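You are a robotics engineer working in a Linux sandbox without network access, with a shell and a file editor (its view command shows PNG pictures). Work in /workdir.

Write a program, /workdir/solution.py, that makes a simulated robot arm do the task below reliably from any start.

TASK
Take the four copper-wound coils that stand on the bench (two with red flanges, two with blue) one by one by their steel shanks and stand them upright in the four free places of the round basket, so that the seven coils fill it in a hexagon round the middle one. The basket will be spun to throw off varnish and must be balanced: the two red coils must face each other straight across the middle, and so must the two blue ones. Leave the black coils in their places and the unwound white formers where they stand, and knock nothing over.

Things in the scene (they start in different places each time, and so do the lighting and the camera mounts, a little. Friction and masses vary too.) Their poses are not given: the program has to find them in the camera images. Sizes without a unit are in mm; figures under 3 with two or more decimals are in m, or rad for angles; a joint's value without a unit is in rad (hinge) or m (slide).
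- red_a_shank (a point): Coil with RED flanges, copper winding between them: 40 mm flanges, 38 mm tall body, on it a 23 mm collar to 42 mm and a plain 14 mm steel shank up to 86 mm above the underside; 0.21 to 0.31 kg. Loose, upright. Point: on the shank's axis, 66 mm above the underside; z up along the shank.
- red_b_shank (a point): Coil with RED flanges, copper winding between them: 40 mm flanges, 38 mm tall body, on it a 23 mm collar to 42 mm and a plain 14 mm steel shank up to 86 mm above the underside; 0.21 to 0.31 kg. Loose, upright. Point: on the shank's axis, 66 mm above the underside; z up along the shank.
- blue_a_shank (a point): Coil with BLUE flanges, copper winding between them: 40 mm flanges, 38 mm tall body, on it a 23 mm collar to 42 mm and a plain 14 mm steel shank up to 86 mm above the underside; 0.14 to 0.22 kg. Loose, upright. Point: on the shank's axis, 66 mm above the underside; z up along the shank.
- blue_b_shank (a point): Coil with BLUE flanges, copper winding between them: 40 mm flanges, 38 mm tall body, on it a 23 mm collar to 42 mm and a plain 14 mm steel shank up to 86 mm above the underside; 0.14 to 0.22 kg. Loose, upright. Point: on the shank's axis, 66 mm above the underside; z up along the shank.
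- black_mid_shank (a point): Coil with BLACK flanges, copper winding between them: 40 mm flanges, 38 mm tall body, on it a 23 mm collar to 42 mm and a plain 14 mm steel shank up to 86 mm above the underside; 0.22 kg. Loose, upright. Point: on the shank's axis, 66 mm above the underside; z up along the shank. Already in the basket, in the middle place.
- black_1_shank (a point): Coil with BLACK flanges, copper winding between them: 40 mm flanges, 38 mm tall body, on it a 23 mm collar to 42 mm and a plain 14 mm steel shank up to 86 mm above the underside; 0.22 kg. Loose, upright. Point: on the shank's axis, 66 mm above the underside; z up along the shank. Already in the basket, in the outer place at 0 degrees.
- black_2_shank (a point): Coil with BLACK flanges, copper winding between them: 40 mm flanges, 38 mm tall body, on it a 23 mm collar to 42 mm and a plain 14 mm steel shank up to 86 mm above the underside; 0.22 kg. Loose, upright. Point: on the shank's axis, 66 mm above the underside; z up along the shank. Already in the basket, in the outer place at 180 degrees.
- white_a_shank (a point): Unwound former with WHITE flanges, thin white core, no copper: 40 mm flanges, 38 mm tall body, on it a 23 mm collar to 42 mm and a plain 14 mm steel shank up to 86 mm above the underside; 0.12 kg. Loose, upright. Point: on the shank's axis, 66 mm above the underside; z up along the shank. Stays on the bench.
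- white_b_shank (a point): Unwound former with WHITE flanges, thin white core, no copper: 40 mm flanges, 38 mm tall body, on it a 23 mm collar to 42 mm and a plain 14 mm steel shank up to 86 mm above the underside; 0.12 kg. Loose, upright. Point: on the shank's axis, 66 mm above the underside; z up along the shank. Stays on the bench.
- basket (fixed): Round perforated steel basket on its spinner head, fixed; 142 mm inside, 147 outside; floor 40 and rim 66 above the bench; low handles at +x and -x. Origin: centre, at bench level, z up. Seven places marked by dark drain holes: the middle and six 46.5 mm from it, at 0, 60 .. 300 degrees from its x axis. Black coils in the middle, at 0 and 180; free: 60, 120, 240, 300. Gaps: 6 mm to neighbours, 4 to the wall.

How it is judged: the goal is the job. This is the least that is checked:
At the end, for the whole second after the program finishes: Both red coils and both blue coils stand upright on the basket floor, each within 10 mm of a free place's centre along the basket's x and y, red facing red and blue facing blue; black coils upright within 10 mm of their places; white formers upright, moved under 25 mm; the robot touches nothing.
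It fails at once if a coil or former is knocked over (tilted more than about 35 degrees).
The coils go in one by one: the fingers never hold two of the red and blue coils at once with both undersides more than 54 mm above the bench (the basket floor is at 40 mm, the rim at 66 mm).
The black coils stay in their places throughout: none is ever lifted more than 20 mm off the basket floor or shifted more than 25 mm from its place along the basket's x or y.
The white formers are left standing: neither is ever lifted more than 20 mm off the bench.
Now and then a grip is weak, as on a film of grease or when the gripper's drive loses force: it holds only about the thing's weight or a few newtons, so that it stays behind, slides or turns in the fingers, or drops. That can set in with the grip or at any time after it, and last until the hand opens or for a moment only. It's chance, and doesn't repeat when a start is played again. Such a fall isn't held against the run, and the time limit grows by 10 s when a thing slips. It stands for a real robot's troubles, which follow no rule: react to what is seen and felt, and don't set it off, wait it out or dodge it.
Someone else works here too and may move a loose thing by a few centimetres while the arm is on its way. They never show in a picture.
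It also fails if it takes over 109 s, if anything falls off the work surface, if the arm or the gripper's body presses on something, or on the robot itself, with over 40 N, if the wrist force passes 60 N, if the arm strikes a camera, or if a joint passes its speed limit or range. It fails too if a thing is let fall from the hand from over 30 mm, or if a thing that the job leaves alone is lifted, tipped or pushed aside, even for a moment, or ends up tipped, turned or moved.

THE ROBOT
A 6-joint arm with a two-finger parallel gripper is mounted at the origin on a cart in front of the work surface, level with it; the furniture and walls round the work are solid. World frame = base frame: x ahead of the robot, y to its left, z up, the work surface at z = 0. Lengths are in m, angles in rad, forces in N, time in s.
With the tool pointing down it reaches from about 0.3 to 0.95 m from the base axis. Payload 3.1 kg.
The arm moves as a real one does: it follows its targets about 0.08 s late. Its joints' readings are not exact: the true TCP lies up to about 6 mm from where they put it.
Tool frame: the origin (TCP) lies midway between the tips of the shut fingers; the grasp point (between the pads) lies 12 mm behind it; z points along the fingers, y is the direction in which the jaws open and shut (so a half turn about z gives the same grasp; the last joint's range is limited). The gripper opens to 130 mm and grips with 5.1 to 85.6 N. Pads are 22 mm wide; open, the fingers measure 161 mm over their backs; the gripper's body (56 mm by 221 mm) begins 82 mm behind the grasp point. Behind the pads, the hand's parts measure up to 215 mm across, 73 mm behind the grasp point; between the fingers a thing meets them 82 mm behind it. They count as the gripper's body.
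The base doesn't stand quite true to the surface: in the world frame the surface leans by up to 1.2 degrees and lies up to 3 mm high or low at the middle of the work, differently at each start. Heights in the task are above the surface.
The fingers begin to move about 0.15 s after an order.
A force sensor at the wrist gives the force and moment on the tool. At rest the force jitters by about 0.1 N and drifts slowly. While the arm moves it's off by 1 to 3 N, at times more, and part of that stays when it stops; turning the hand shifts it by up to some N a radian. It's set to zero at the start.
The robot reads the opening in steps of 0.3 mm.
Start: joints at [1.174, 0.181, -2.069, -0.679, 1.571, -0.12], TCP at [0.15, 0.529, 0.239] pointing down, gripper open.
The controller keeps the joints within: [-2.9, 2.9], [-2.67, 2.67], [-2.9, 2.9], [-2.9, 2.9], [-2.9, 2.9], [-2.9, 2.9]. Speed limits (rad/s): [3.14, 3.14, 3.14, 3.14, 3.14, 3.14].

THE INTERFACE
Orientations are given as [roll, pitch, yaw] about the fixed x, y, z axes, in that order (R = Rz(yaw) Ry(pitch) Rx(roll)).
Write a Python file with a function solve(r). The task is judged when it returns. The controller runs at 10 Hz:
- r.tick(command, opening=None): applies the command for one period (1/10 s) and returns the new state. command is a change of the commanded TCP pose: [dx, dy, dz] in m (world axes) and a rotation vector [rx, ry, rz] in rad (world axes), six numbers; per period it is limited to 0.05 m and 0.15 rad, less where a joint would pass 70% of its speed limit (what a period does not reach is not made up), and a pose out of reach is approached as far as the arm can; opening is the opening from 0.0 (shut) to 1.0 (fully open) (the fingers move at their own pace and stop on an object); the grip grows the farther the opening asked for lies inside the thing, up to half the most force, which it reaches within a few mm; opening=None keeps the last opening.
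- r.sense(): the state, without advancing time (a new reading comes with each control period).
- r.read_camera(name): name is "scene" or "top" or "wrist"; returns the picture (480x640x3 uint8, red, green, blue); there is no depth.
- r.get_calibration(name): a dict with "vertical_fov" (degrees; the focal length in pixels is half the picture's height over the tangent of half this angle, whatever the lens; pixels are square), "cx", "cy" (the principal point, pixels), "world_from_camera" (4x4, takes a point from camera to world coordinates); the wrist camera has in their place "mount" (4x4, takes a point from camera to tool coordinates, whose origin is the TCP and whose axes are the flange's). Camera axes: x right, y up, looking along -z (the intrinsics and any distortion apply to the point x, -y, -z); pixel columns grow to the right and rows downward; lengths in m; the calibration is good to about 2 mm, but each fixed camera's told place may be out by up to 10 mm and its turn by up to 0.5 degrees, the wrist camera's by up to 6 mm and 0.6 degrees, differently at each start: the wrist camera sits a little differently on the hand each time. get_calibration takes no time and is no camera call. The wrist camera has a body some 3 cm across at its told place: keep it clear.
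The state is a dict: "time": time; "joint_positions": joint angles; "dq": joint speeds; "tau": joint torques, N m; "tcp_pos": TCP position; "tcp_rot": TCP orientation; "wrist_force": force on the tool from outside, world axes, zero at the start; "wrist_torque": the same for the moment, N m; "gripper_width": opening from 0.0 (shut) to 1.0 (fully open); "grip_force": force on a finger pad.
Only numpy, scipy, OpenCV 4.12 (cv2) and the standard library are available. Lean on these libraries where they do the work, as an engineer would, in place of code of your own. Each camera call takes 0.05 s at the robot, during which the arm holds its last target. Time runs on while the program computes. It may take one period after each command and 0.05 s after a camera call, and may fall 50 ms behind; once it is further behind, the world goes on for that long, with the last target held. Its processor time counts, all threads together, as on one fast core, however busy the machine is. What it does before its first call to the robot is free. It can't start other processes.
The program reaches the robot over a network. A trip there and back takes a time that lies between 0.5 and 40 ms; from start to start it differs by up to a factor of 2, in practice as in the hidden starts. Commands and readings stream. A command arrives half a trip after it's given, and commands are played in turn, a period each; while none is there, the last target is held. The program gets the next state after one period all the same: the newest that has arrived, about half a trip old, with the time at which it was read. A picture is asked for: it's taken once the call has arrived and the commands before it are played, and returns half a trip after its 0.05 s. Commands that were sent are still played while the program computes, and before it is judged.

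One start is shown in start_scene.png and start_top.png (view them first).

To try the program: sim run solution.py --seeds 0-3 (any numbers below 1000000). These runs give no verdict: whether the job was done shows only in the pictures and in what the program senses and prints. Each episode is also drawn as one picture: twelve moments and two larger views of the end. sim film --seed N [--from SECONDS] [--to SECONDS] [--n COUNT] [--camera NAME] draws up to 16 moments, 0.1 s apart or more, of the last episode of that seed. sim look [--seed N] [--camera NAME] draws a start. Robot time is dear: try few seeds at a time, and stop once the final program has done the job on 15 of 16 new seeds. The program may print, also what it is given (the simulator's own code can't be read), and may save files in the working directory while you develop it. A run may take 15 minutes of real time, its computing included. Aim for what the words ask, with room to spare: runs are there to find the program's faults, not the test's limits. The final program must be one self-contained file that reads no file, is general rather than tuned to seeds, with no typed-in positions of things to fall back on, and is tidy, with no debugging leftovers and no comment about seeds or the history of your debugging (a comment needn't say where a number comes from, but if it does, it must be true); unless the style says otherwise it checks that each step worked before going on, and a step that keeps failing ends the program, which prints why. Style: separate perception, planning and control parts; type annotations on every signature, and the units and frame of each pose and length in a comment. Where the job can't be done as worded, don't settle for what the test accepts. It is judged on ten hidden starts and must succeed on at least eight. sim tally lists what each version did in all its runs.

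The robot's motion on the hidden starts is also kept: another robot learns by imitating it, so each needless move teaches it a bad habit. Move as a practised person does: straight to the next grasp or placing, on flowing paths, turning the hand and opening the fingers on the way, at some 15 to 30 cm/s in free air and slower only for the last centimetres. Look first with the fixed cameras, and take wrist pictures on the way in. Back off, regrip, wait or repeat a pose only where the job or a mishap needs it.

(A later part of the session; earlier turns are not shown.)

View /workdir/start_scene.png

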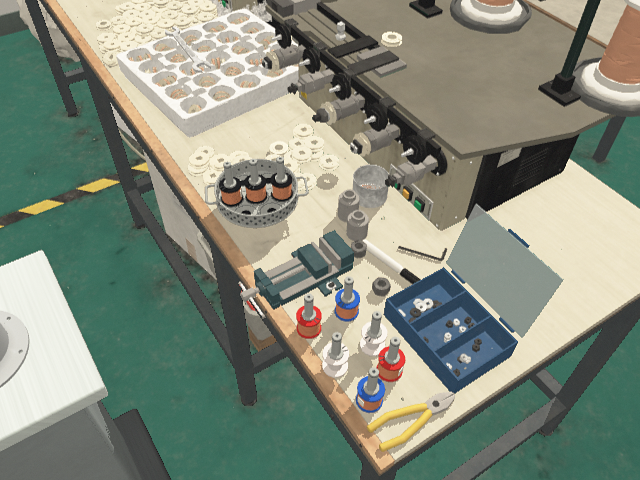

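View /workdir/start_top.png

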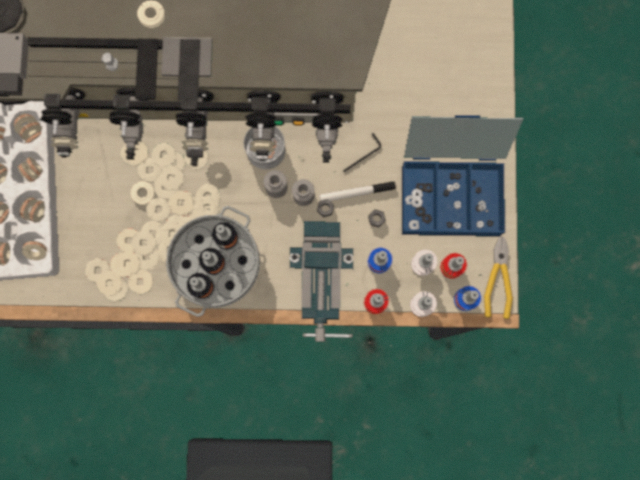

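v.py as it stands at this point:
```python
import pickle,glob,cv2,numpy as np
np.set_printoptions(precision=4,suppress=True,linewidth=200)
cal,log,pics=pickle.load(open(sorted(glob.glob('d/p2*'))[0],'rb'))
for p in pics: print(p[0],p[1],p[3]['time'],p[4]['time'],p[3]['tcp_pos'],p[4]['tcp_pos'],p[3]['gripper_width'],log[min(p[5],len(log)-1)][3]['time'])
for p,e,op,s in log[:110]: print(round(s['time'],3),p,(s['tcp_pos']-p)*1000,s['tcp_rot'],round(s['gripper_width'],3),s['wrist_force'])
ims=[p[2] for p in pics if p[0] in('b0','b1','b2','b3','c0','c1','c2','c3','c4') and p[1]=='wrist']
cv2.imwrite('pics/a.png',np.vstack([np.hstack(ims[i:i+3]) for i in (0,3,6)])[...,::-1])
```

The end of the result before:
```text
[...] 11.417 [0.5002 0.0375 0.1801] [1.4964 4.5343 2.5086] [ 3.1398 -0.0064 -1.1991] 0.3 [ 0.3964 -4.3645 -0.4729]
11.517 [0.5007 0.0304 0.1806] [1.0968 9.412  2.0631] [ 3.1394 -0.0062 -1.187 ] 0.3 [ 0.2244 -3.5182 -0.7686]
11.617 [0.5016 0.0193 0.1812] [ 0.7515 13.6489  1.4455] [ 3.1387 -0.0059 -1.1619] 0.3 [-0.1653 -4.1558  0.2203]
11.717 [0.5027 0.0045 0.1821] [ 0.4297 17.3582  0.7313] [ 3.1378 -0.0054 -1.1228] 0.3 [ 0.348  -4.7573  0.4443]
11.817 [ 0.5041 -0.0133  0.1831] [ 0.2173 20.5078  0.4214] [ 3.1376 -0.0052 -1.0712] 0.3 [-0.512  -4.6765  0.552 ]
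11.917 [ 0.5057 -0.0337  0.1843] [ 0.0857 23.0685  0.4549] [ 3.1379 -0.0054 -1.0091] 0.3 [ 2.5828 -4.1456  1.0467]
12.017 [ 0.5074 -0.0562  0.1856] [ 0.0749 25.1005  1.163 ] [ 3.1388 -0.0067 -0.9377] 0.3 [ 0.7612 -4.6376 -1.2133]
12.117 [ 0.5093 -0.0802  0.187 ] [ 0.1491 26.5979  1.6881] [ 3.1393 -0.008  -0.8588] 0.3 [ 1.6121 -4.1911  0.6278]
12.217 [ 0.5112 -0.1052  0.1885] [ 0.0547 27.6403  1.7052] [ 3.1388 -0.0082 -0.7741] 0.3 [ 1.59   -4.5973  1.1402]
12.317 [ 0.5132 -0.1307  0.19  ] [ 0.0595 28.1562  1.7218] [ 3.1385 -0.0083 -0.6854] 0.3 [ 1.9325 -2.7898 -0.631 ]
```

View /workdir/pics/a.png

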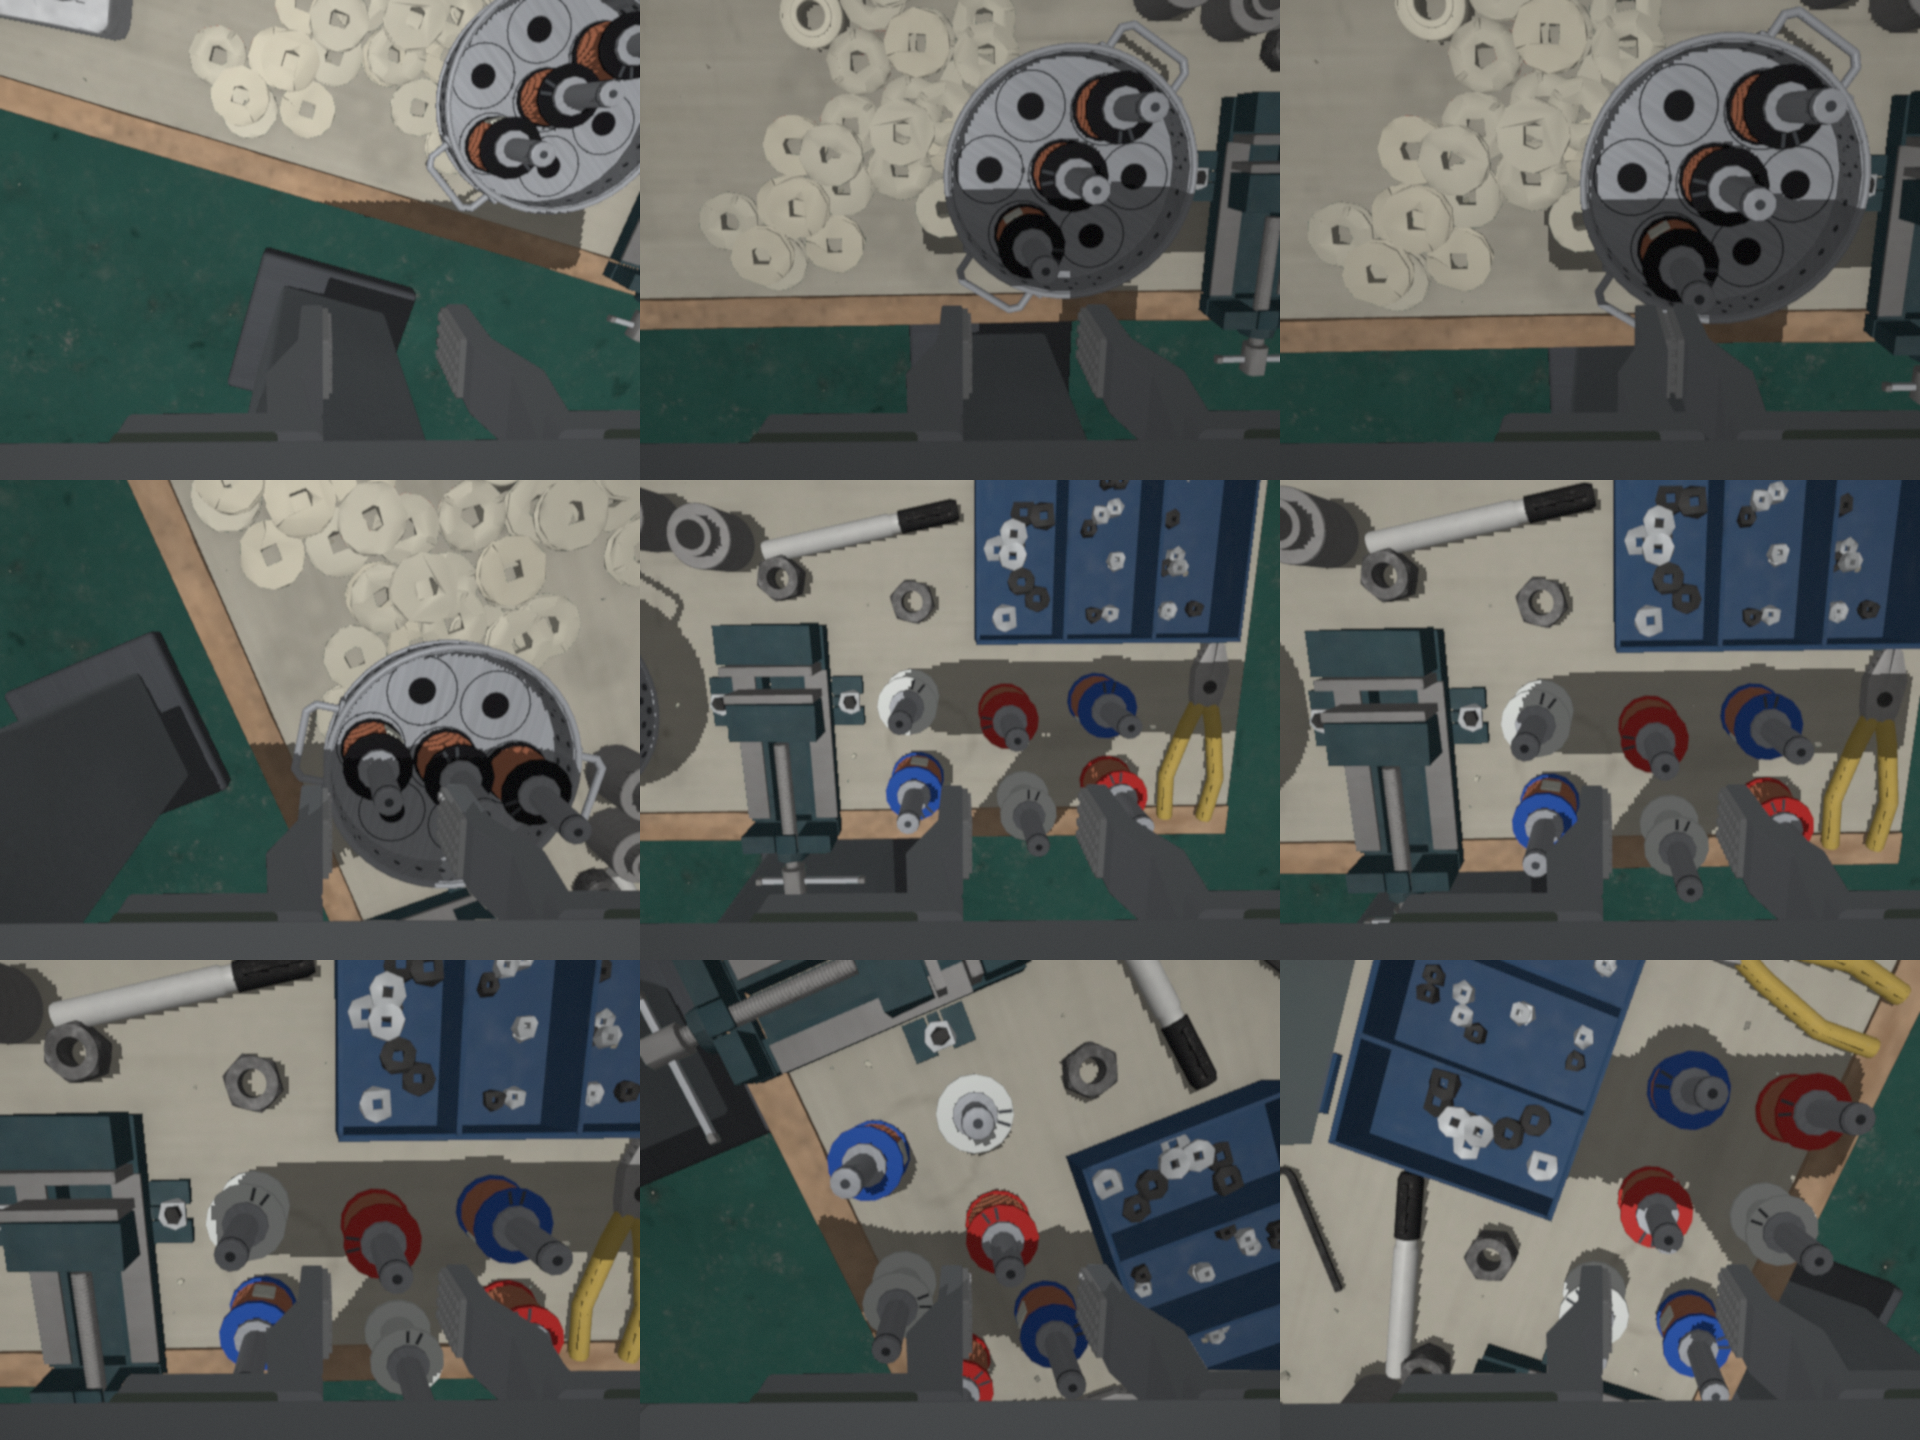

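```bash
cd /workdir; cat > v.py <<'E'
import pickle,glob,cv2,numpy as np
t=[]
for f in sorted(glob.glob('d/p2*')):
    cal,log,pics=pickle.load(open(f,'rb'))
    g=lambda tag:[p[2] for p in pics if p[0]==tag and p[1]=='wrist']
    z=lambda im,x,y:cv2.resize(cv2.convertScaleAbs(im[y:y+200,x:x+240],alpha=1.5),None,fx=2.7,fy=2.7,interpolation=cv2.INTER_CUBIC)
    t.append(np.hstack([z(g('c2')[0],270,210),z(g('b2')[0],290,210),z(g('mov')[2],270,230)]))
    t.append(np.hstack([z(g('start')[0],20,250),z(g('start')[0],400,250),z(g('mov')[4],360,0)]))
cv2.imwrite('pics/a.png',np.vstack(t)[...,::-1])
E
python3 v.py
```

View /workdir/pics/a.png

View /workdir/pics/film_6_0.png

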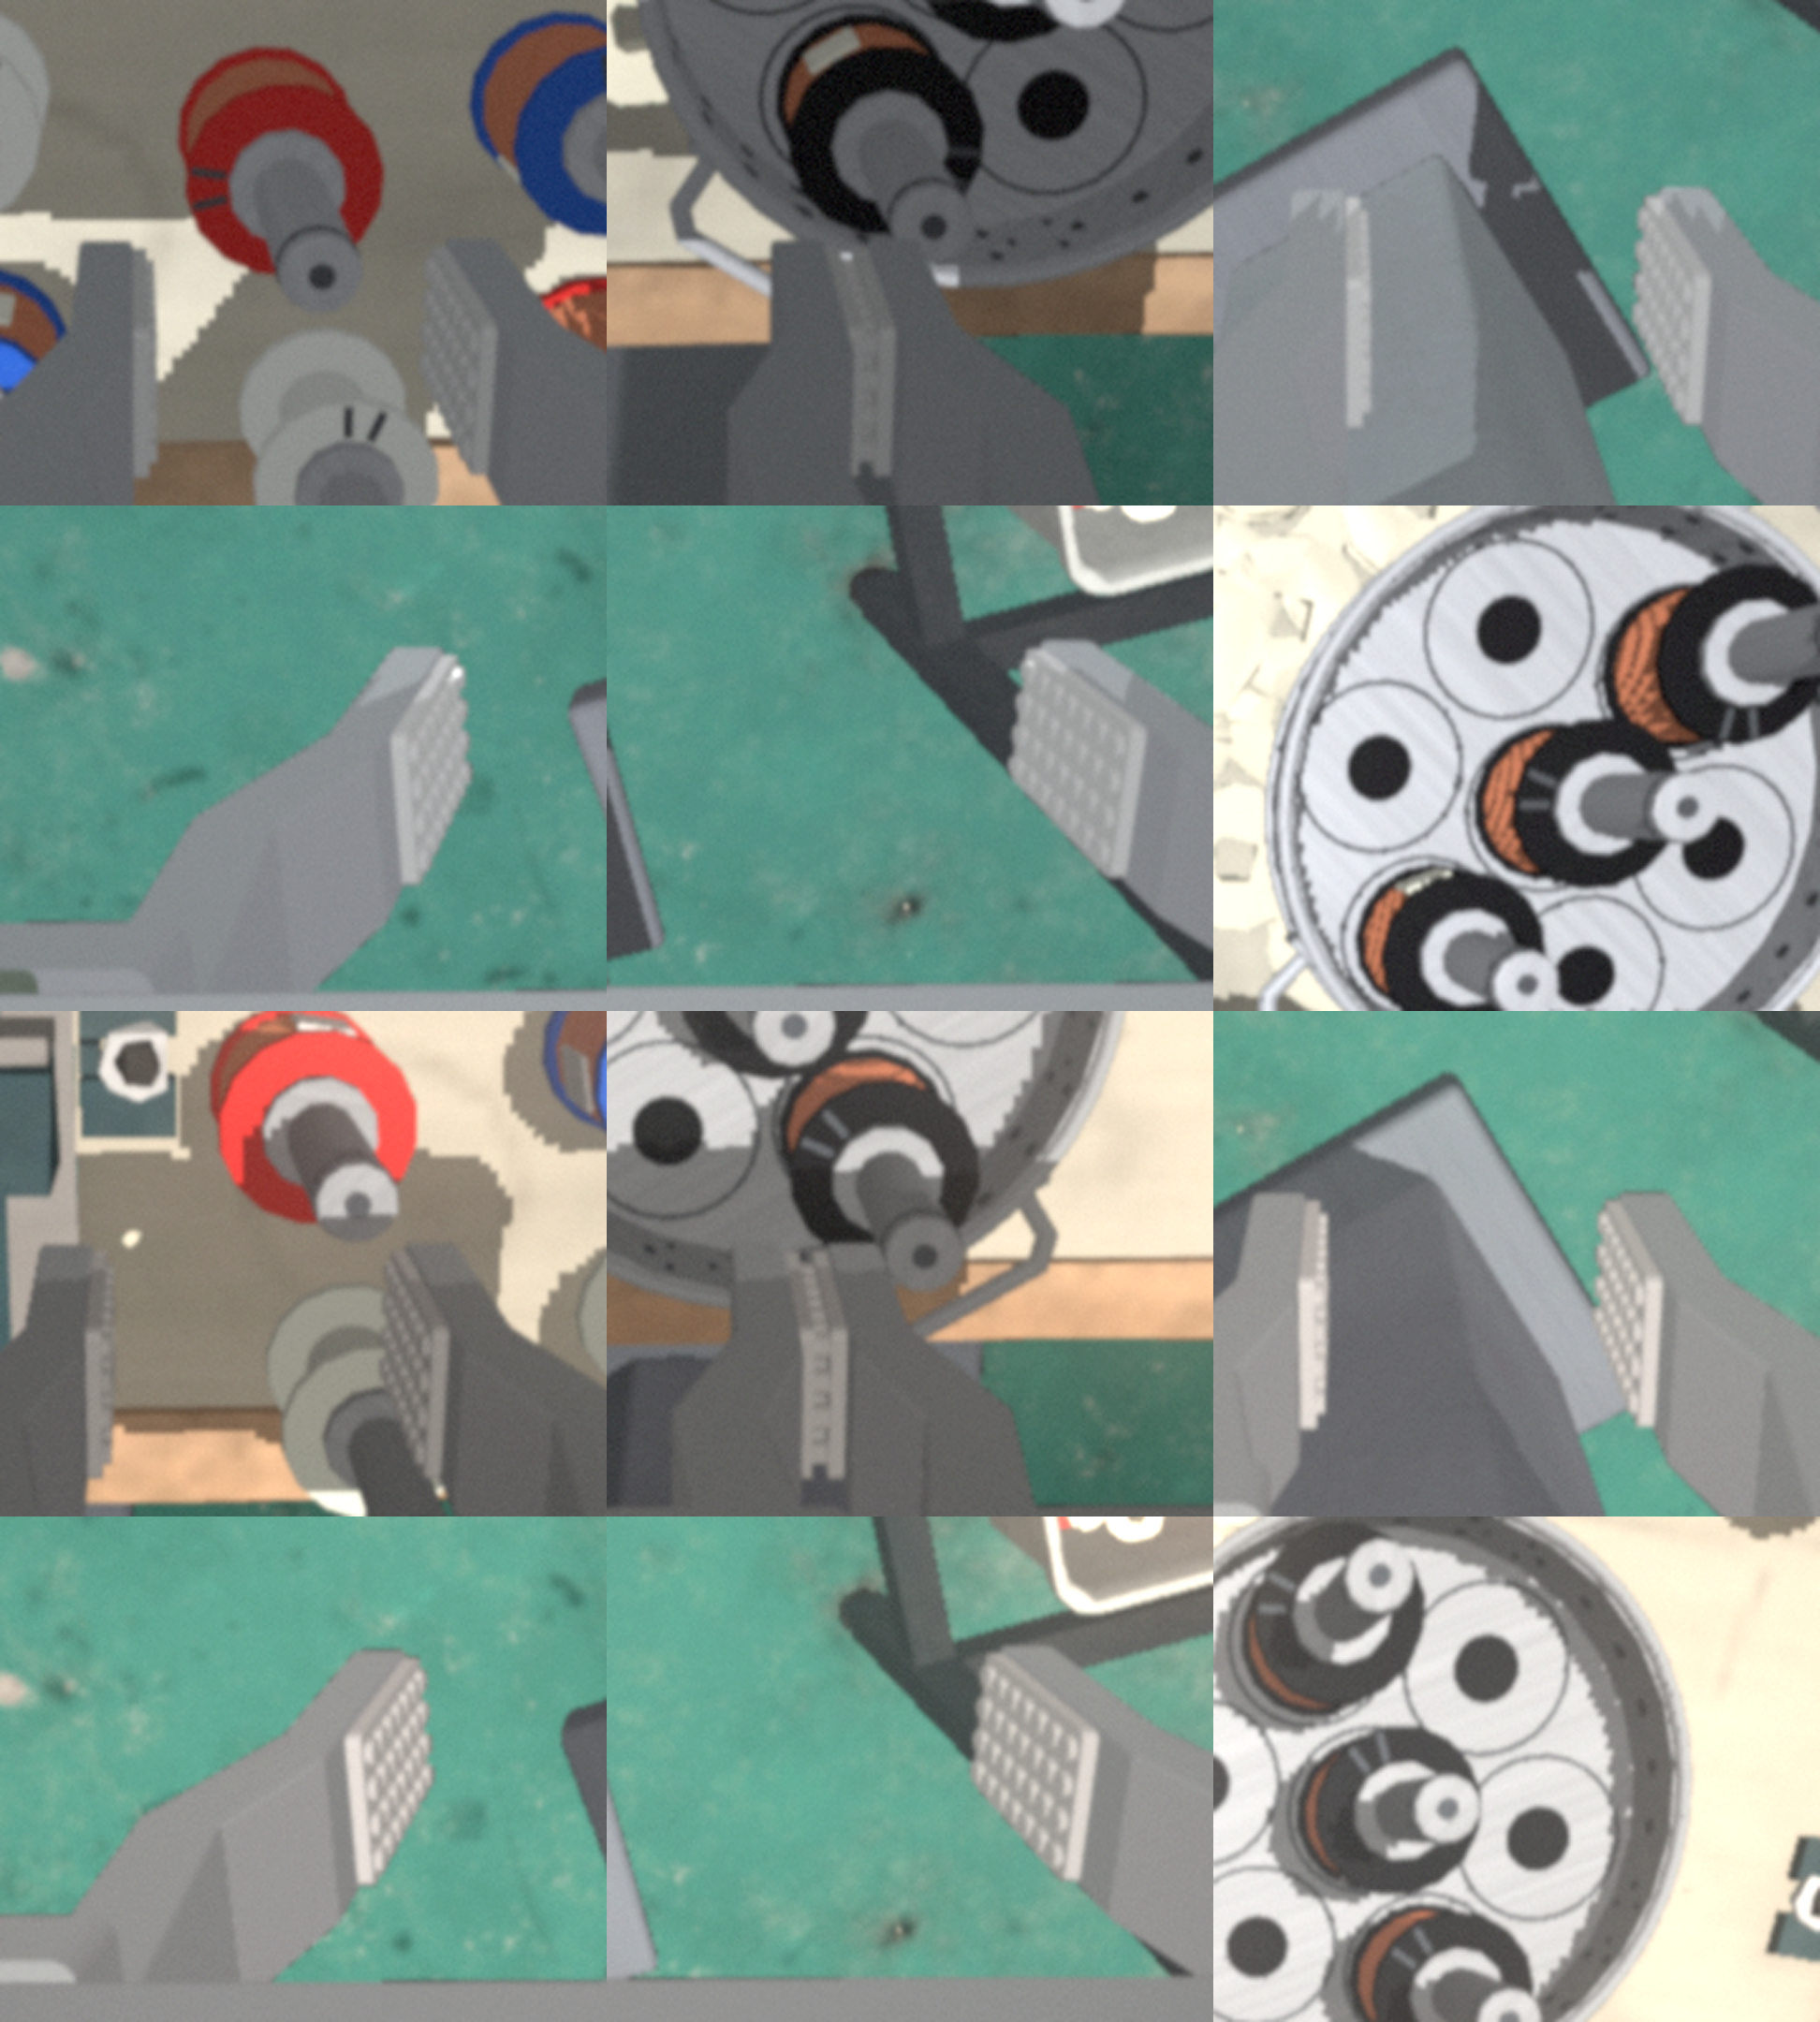

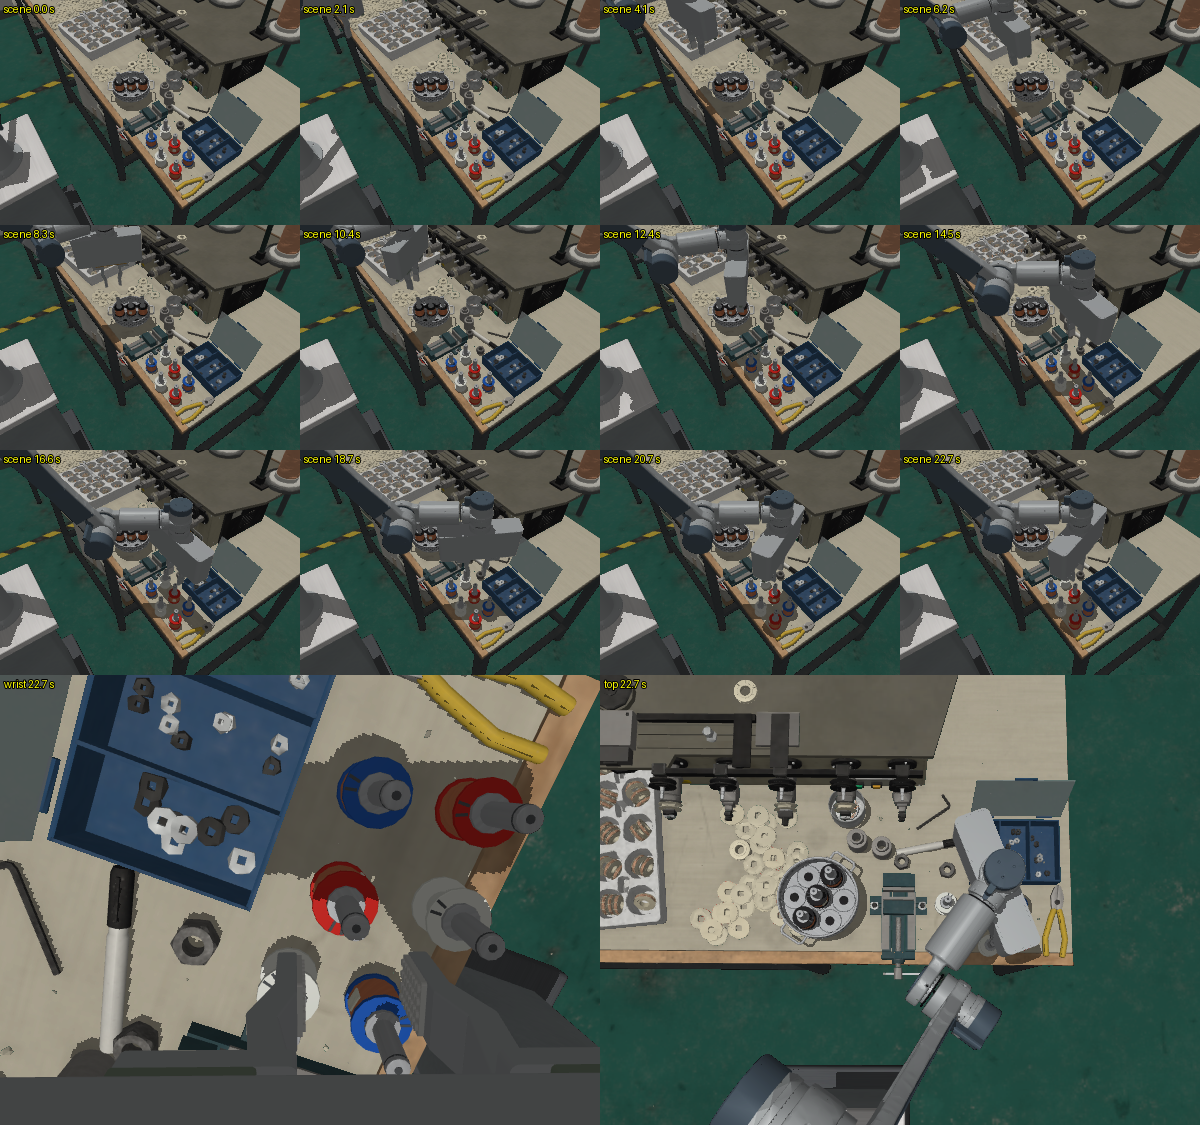

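```bash
cd /workdir; cat > per.py <<'E'
import numpy as np, cv2
from dataclasses import dataclass
from scipy.spatial.transform import Rotation
from scipy.optimize import least_squares
Array=np.ndarray
def pose_of(s):
    T=np.eye(4);T[:3,:3]=Rotation.from_euler('xyz',s['tcp_rot']).as_matrix();T[:3,3]=s['tcp_pos'];return T
class View:
    def __init__(s,image,cal,pose):
        s.image=image.astype(np.float32); s.f=240/np.tan(np.radians(cal['vertical_fov'])/2); s.c=np.array([cal['cx'],cal['cy']]); s.pose=np.array(pose); s.eye=s.pose[:3,3]
    def project(s,P):
        q=(P-s.eye)@s.pose[:3,:3]; return s.c+s.f*q[...,:2]*[-1,1]/q[...,2:]
    def lift(s,uv,z):
        d=s.pose[:3,:3]@np.append((np.array(uv)-s.c)*[1,-1]/s.f,-1); return s.eye+d*(z-s.eye[2])/d[2]
    def sample(s,P):
        return cv2.remap(s.image,s.project(P).astype(np.float32),None,cv2.INTER_LINEAR,borderMode=cv2.BORDER_REPLICATE)
TONE={'red':np.array([1,-1.5,.5]),'blue':np.array([-1,0,1.]),'dark':-np.ones(3)/3,'light':np.ones(3)/3}
def circle(view,tone,centre,radius,band):
    ang=np.linspace(0,2*np.pi,48,endpoint=False); d=np.c_[np.cos(ang),np.sin(ang),0*ang]
    step=0.5*np.linalg.norm(centre-view.eye)/view.f
    for it in range(2):
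        rs=radius+np.arange(-band,band+step,step)
        prof=view.sample(centre+d[:,None]*rs[None,:,None])@TONE[tone]
        g=-cv2.GaussianBlur(np.gradient(prof,axis=1),(0,0),1.0,sigmaY=.01)
        k=g[:,1:-1].argmax(1)+1;i=np.arange(48);a,b,c=g[i,k-1],g[i,k],g[i,k+1]
        ok=(b>=a)&(b>=c)&(b>0.2*np.percentile(b,75))&(b>1)
        if ok.sum()<10: return None
        r=(rs[k]+step*0.5*(a-c)/np.minimum(a-2*b+c,-1e-6))[ok]
        A=np.c_[d[ok,:2],np.ones(ok.sum())];x=np.array([0,0,np.median(r)])
        for sc in (4,2,1,1,1,1):
            w=1/(1+((A@x-r)/(sc*step))**2);x=np.linalg.lstsq(A*w[:,None],r*w,rcond=None)[0]
        centre=centre+[x[0],x[1],0]
    return centre,x[2],(abs(A@x-r)<1.5*step).sum()/48
def ring(view,tone,centre,radius,reach,step):
    n=int((reach+radius)/step)+3;t=np.arange(-n,n+1)*step;X,Y=np.meshgrid(t,t)
    p=(view.sample(centre+np.dstack([X,Y,0*X]))@TONE[tone]).astype(np.float32)
    gx=cv2.Sobel(p,-1,1,0);gy=cv2.Sobel(p,-1,0,1);m=np.hypot(gx,gy)+25
    k=int(radius/step)+2;t2=np.arange(-k,k+1);U,V=np.meshgrid(t2,t2);R=np.hypot(U,V)+1e-9;w=np.exp(-.5*(R-radius/step)**2/.7**2);w/=w.sum()
    sc=cv2.matchTemplate(np.dstack([gx/m,gy/m]),np.dstack([-w*U/R,-w*V/R]).astype(np.float32),cv2.TM_CCORR)
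    _,mx,_,(j,i)=cv2.minMaxLoc(sc)
    return centre+[t[j+k],t[i+k],0],mx
E
cat > ba.py <<'E'
from per import *
import pickle,glob
np.set_printoptions(precision=2,suppress=True,linewidth=200)
for f in sorted(glob.glob('d/p2*')):
    cal,log,pics=pickle.load(open(f,'rb')); M=np.array(cal['wrist']['mount'])
    top=View(pics[1][2],cal['top'],cal['top']['world_from_camera'])
    # basket search
    best=[]
    step=.002;xs=np.arange(.4,.65,step);ys=np.arange(-.1,.15,step)
    c,sc=ring(top,'dark',np.array([.52,0.02,.066]),.0735,.08,.002);print('rim',c,sc)
    bb=None
    for dx in np.arange(-.01,.011,.002):
      for dy in np.arange(-.01,.011,.002):
        yaw=np.radians(np.arange(-90,90,2.))[:,None]+np.radians([60,120,240,300])
        P=np.dstack([c[0]+dx+.0465*np.cos(yaw),c[1]+dy+.0465*np.sin(yaw),0*yaw+.04]);s=top.sample(P).mean(2).max(1)
        if bb is None or s.min()<bb[0]: bb=(s.min(),P[s.argmin()])
    print(bb)
    L=[('dark',p,.008) for p in bb[1]]
    for tone in('red','blue'):
        im=top.image;t=im@TONE[tone];m=((t>70)&(t>.5*im.max(2))).astype(np.uint8)
        n,l,st,ce=cv2.connectedComponentsWithStats(m)
        for k in range(1,n):
            if 120<st[k,4]<600: L.append((tone,ring(top,tone,top.lift(ce[k],.038),.02,.01,.001)[0],.02))
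    obs=[]
    for pi,(tag,n,im,a,b,_) in enumerate(pics):
        if n!='wrist':continue
        v=View(im,cal['wrist'],pose_of(b)@M)
        for li,(tone,p,r) in enumerate(L):
            uv=v.project(p)
            if not(30<uv[0]<610 and 30<uv[1]<300):continue
            c,sc=ring(v,tone,p,r,.018,.001); o=circle(v,tone,c,r,.0025)
            if o and sc>.35 and o[2]>.55: obs.append((pi,li,v.project(o[0]),o[1]/np.linalg.norm(o[0]-v.eye),o[2],sc))
    def res(x,obs,al=None,rad=False):
        D=np.eye(4);D[:3,:3]=Rotation.from_rotvec(x[3:6]).as_matrix();D[:3,3]=x[:3];out=[]
        for pi,li,uv,ang,su,sc in obs:
            a,b=pics[pi][3:5];w=0 if al is None else al/(b['time']-a['time'])
            s={'tcp_pos':b['tcp_pos']+(a['tcp_pos']-b['tcp_pos'])*w,'tcp_rot':b['tcp_rot']+np.array([0,0,1])*(a['tcp_rot']-b['tcp_rot'])*w}
            v.pose=pose_of(s)@D@M;v.eye=v.pose[:3,3];P=x[7+3*li:10+3*li]
            q=v.project(P)-v.c;q=q*(1+x[6]*(q@q)/v.f**2)+v.c
            out+=list(q-uv)+([1000*ang*np.linalg.norm(P-v.eye)] if rad else [])
        return np.array(out)
    st=[o for o in obs if pics[o[0]][0]!='mov']
    x0=np.r_[np.zeros(7),np.ravel([l[1] for l in L])]
    x=least_squares(lambda x:np.r_[res(x,st),(x-x0)*np.r_[30,30,300,30,30,30,1,np.ones(3*len(L))*5]],x0,loss='soft_l1').x
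    print('dt',x[:3]*1e3,'dr',np.degrees(x[3:6]),'k1',x[6]);print(x[7:].reshape(-1,3)*1e3, (x-x0)[7:].reshape(-1,3)*1e3)
    for o,e in zip(obs,res(x,obs,0,True).reshape(-1,3)): print(pics[o[0]][0],o[0],o[1],o[2],e,round(o[4],2),round(o[5],2))
    mv=[o for o in obs if pics[o[0]][0]=='mov']
    for al in (0,.02,.03,.04,.05,.06,.07,.08): print(al,np.abs(res(x,mv,al)).mean())
    pickle.dump(x[:7],open(f.replace('p2_','m_'),'wb'))
E
python3 ba.py
```

```text
rim [ 0.54 -0.02  0.07] 0.47366786003112793
(np.float32(86.854164), array([[ 0.57, -0.01,  0.04],
       [ 0.54,  0.02,  0.04],
       [ 0.48, -0.03,  0.04],
       [ 0.51, -0.06,  0.04]]))
dt [ 5.07 -2.16 -0.  ] dr [-0.43 -0.13  1.14] k1 0.0033325270759172075
[[ 571.79  -11.93   40.  ]
 [ 545.51   46.46   48.69]
 [ 500.54  -20.6    47.8 ]
 [ 510.1   -63.7    40.  ]
 [ 523.86 -307.77   41.09]
 [ 466.48 -385.58   40.43]
 [ 530.14 -374.19   39.92]
 [ 472.58 -241.2    40.9 ]] [[ 0.    0.    0.  ]
 [ 3.61 22.76  8.69]
 [20.34  7.48  7.8 ]
 [ 0.    0.    0.  ]
 [-4.33 -3.97  3.09]
 [-5.24 -4.18  2.43]
 [-4.98 -4.06  1.92]
 [-3.76 -3.78  2.9 ]]
b0 6 1 [482.79  75.68] [ 0.21 -0.04  8.19] 1.0 0.75
b0 6 2 [548.09 166.02] [-0.13  0.11  8.24] 0.67 0.55
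mov 7 1 [462.77  84.37] [-8.52  2.17  8.12] 1.0 0.92
mov 7 2 [533.75 172.22] [-6.63  1.22  8.13] 0.69 0.57
mov 8 1 [425.2  103.39] [-10.32   4.96   8.11] 1.0 0.91
mov 8 2 [506.38 185.68] [-8.04  3.4   8.03] 0.9 0.77
mov 9 1 [385.91 131.97] [-8.17  6.54  8.14] 1.0 0.9
mov 9 2 [477.48 206.95] [-6.18  4.74  8.12] 1.0 0.81
b1 10 2 [450.68 235.53] [1.1  0.01 8.23] 1.0 0.83
b2 11 1 [351.57 177.4 ] [-0.01 -0.04  8.27] 1.0 0.52
b2 11 2 [466.21 251.24] [-0.36 -0.17  8.26] 1.0 0.82
mov 12 1 [386.48 176.28] [3.57 1.47 8.29] 1.0 0.71
b3 13 1 [421.79 210.5 ] [-0.19 -0.1   8.22] 1.0 0.91
b4 14 2 [396.18 148.02] [-0.05  0.25  8.25] 1.0 0.82
mov 16 3 [253.87 269.97] [33.5  23.64  8.54] 1.0 0.79
mov 16 4 [606.31  23.56] [-13.21  23.8   19.53] 0.6 0.54
mov 16 7 [557.5  161.46] [-16.02  19.88  19.85] 0.88 0.75
mov 17 4 [527.12 156.51] [-16.54  13.1   19.68] 0.85 0.7
mov 17 6 [623.34 104.27] [-15.95  17.08  19.57] 0.67 0.6
mov 17 7 [456.82 266.48] [-18.68   9.71  19.87] 0.83 0.74
mov 18 3 [ 47.75 270.09] [27.28 28.65  8.44] 1.0 0.9
mov 18 4 [437.25 220.31] [-13.85   4.1   19.78] 0.79 0.64
mov 18 5 [559.71 280.09] [-16.24   6.31  19.61] 0.81 0.77
mov 18 6 [535.1  192.51] [-14.09   6.76  19.86] 0.88 0.74
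mov 18 7 [352.3  308.64] [-15.33   1.55  19.96] 0.71 0.73
mov 19 4 [391.51 234.29] [-8.76  1.18 19.67] 0.77 0.67
mov 19 5 [505.53 305.2 ] [-10.05   2.23  19.71] 0.85 0.77
mov 19 6 [489.14 217.19] [-8.7   2.72 19.79] 0.83 0.74
mov 19 7 [300.19 312.72] [-9.72 -0.43 19.99] 0.65 0.63
c0 20 4 [368.92 240.25] [-0.14  0.13 19.65] 0.77 0.67
c0 20 6 [466.72 229.04] [-0.1  -0.03 19.88] 0.83 0.74
c0 20 7 [273.98 313.21] [-0.1  -0.12 19.9 ] 0.75 0.78
c1 21 4 [374.31 259.77] [-0.06  0.07 19.72] 0.77 0.67
c1 21 6 [487.79 246.26] [-0.02  0.09 19.92] 0.83 0.74
c2 22 4 [382.06 281.04] [ 0.24  0.09 19.8 ] 0.75 0.67
c2 22 6 [512.55 265.56] [ 0.02  0.1  20.01] 0.79 0.74
c3 25 4 [361.78 279.5 ] [ 0.13 -0.24 19.8 ] 0.81 0.7
c3 25 7 [225.24 203.64] [-0.05  0.11 19.87] 0.79 0.8
c4 26 4 [376.08 252.36] [-0.02 -0.09 19.82] 0.73 0.68
c4 26 5 [533.   152.06] [-0.    0.   19.89] 0.79 0.67
c4 26 6 [411.47 130.59] [-0.12 -0.13 19.82] 0.85 0.73
0 10.795294806279378
0.02 7.69603222678995
0.03 6.133635561132933
0.04 4.588670157481126
0.05 3.7757112748047517
0.06 5.21963698777383
0.07 7.043534506447404
0.08 8.870443016289578
rim [0.53 0.06 0.07] 0.3954174816608429
(np.float32(32.171223), array([[0.52, 0.1 , 0.04],
       [0.49, 0.08, 0.04],
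       [0.53, 0.01, 0.04],
       [0.57, 0.04, 0.04]]))
dt [3.83 3.62 0.03] dr [-0.04 -0.    1.12] k1 0.00046904649751650215
[[ 536.98   88.13   42.87]
 [ 496.74   64.61   43.65]
 [ 537.48   -5.1    43.36]
 [ 577.7    18.4    42.78]
 [ 525.53 -231.18   40.56]
 [ 522.44 -380.15   45.5 ]
 [ 534.15 -306.19   40.31]
 [ 474.78 -375.81   44.1 ]] [[ 12.22 -16.26   2.87]
 [ 10.54 -13.77   3.65]
 [  6.23 -16.71   3.36]
 [  7.9  -19.22   2.78]
 [  8.9  -17.68   2.56]
 [  7.44 -16.77   7.5 ]
 [  7.33 -18.54   2.31]
 [  7.45 -16.58   6.1 ]]
b0 6 0 [412.05  69.89] [-0.05  0.08  8.32] 1.0 0.91
b0 6 1 [425.51 136.4 ] [-0.04 -0.01  8.29] 1.0 0.9
b0 6 2 [537.26 107.78] [0.02 0.04 8.29] 1.0 0.9
b0 6 3 [527.01  39.73] [0.06 0.02 8.29] 1.0 0.9
mov 7 0 [392.84  81.51] [-10.18   3.32   8.23] 1.0 0.9
mov 7 1 [409.66 147.56] [-8.6   3.15  8.23] 1.0 0.91
mov 7 2 [521.64 113.99] [-8.51  0.95  8.21] 1.0 0.9
mov 7 3 [507.86  46.01] [-10.     0.91   8.19] 1.0 0.72
mov 8 0 [353.52 105.15] [-11.68   6.83   8.21] 1.0 0.9
mov 8 1 [376.85 169.87] [-9.76  6.43  8.2 ] 1.0 0.89
mov 8 2 [487.96 127.05] [-9.96  3.62  8.19] 1.0 0.89
mov 8 3 [411.44  36.43] [44.14 27.22  7.89] 0.58 0.56
mov 9 0 [313.22 138.81] [-8.83  8.45  8.24] 1.0 0.9
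mov 9 1 [343.53 201.32] [-7.11  7.82  8.25] 1.0 0.9
mov 9 2 [452.42 148.51] [-7.66  5.37  8.22] 1.0 0.89
mov 9 3 [424.57  82.93] [-9.5   5.87  8.2 ] 1.0 0.83
b1 10 0 [274.78 182.06] [ 0.2  -0.05  8.31] 1.0 0.89
b1 10 1 [312.4  241.17] [0.15 0.01 8.26] 1.0 0.9
b1 10 2 [417.27 178.28] [ 0.22 -0.06  8.33] 1.0 0.89
b1 10 3 [381.62 115.59] [ 0.18 -0.06  8.31] 1.0 0.88
b2 11 0 [271.41 190.7 ] [-0.31 -0.04  8.32] 1.0 0.9
b2 11 1 [313.64 257.14] [-0.28 -0.09  8.31] 1.0 0.86
b2 11 2 [432.28 186.77] [-0.28 -0.06  8.34] 1.0 0.88
b2 11 3 [392.48 115.93] [-0.33 -0.07  8.33] 1.0 0.88
mov 12 0 [306.08 156.37] [ 5.43 -2.4   8.34] 1.0 0.89
mov 12 1 [313.66 234.57] [ 0.73 -2.26  8.36] 1.0 0.84
mov 12 2 [447.71 222.68] [0.5  5.36 8.38] 1.0 0.86
mov 12 3 [445.11 143.8 ] [5.17 5.8  8.4 ] 1.0 0.88
b3 13 0 [375.09 149.18] [0.04 0.14 8.38] 0.88 0.82
b3 13 1 [328.31 209.7 ] [0.08 0.12 8.34] 1.0 0.84
b3 13 2 [427.35 284.28] [0.05 0.07 8.3 ] 1.0 0.88
b3 13 3 [474.91 228.12] [-0.    0.11  8.31] 1.0 0.76
b4 14 1 [343.48 274.83] [ 0.12 -0.    8.27] 1.0 0.85
b4 14 2 [320.84 149.6 ] [0.09 0.05 8.34] 1.0 0.88
b4 14 3 [245.92 163.42] [0.09 0.01 8.29] 1.0 0.88
mov 16 2 [244.5  263.99] [-13.85   6.7    8.31] 1.0 0.84
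mov 16 3 [177.08 239.16] [-12.82   4.49   8.31] 1.0 0.84
mov 17 2 [167.41 272.53] [-17.08   0.08   8.29] 1.0 0.71
mov 17 3 [107.5  232.37] [-16.1   -1.84   8.29] 1.0 0.7
mov 18 2 [ 90.25 247.71] [-13.    -4.61   8.25] 1.0 0.9
mov 18 4 [425.49 203.54] [-10.92   4.1   19.67] 0.88 0.49
mov 19 2 [ 58.54 224.87] [-11.94  -4.22   8.27] 1.0 0.91
mov 19 4 [396.76 217.08] [-9.75  0.11 19.67] 0.9 0.61
mov 19 6 [508.9  195.83] [-9.91  1.9  19.74] 0.83 0.42
c0 20 4 [376.44 220.17] [-0.32 -0.16 19.71] 0.9 0.83
c0 20 5 [601.03 221.38] [-0.    0.   19.44] 0.88 0.77
c0 20 6 [488.64 205.06] [-0.32 -0.1  19.78] 0.85 0.77
c0 20 7 [585.93 288.86] [-0.    0.   19.76] 0.88 0.8
c1 21 4 [385.85 237.97] [ 0.18  0.03 19.7 ] 0.81 0.75
c1 21 6 [516.38 220.69] [ 0.12  0.02 19.82] 0.85 0.76
c2 22 4 [395.39 256.24] [ 0.13  0.13 19.74] 0.83 0.74
c2 22 6 [545.54 236.54] [ 0.05  0.07 19.86] 0.81 0.78
c3 25 4 [379.99 289.19] [ 0.04 -0.11 19.75] 0.81 0.47
c4 26 4 [353.   221.66] [ 0.05 -0.01 19.69] 0.81 0.75
c4 26 6 [389.99  77.69] [ 0.02 -0.07 19.74] 0.88 0.88
0 7.938860891065236
0.02 5.701223207659743
0.03 4.601656293203884
0.04 3.5395177813674756
0.05 2.5741461694470176
0.06 2.2926328921492014
0.07 3.219887868352217
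0.08 4.339820880946182
```

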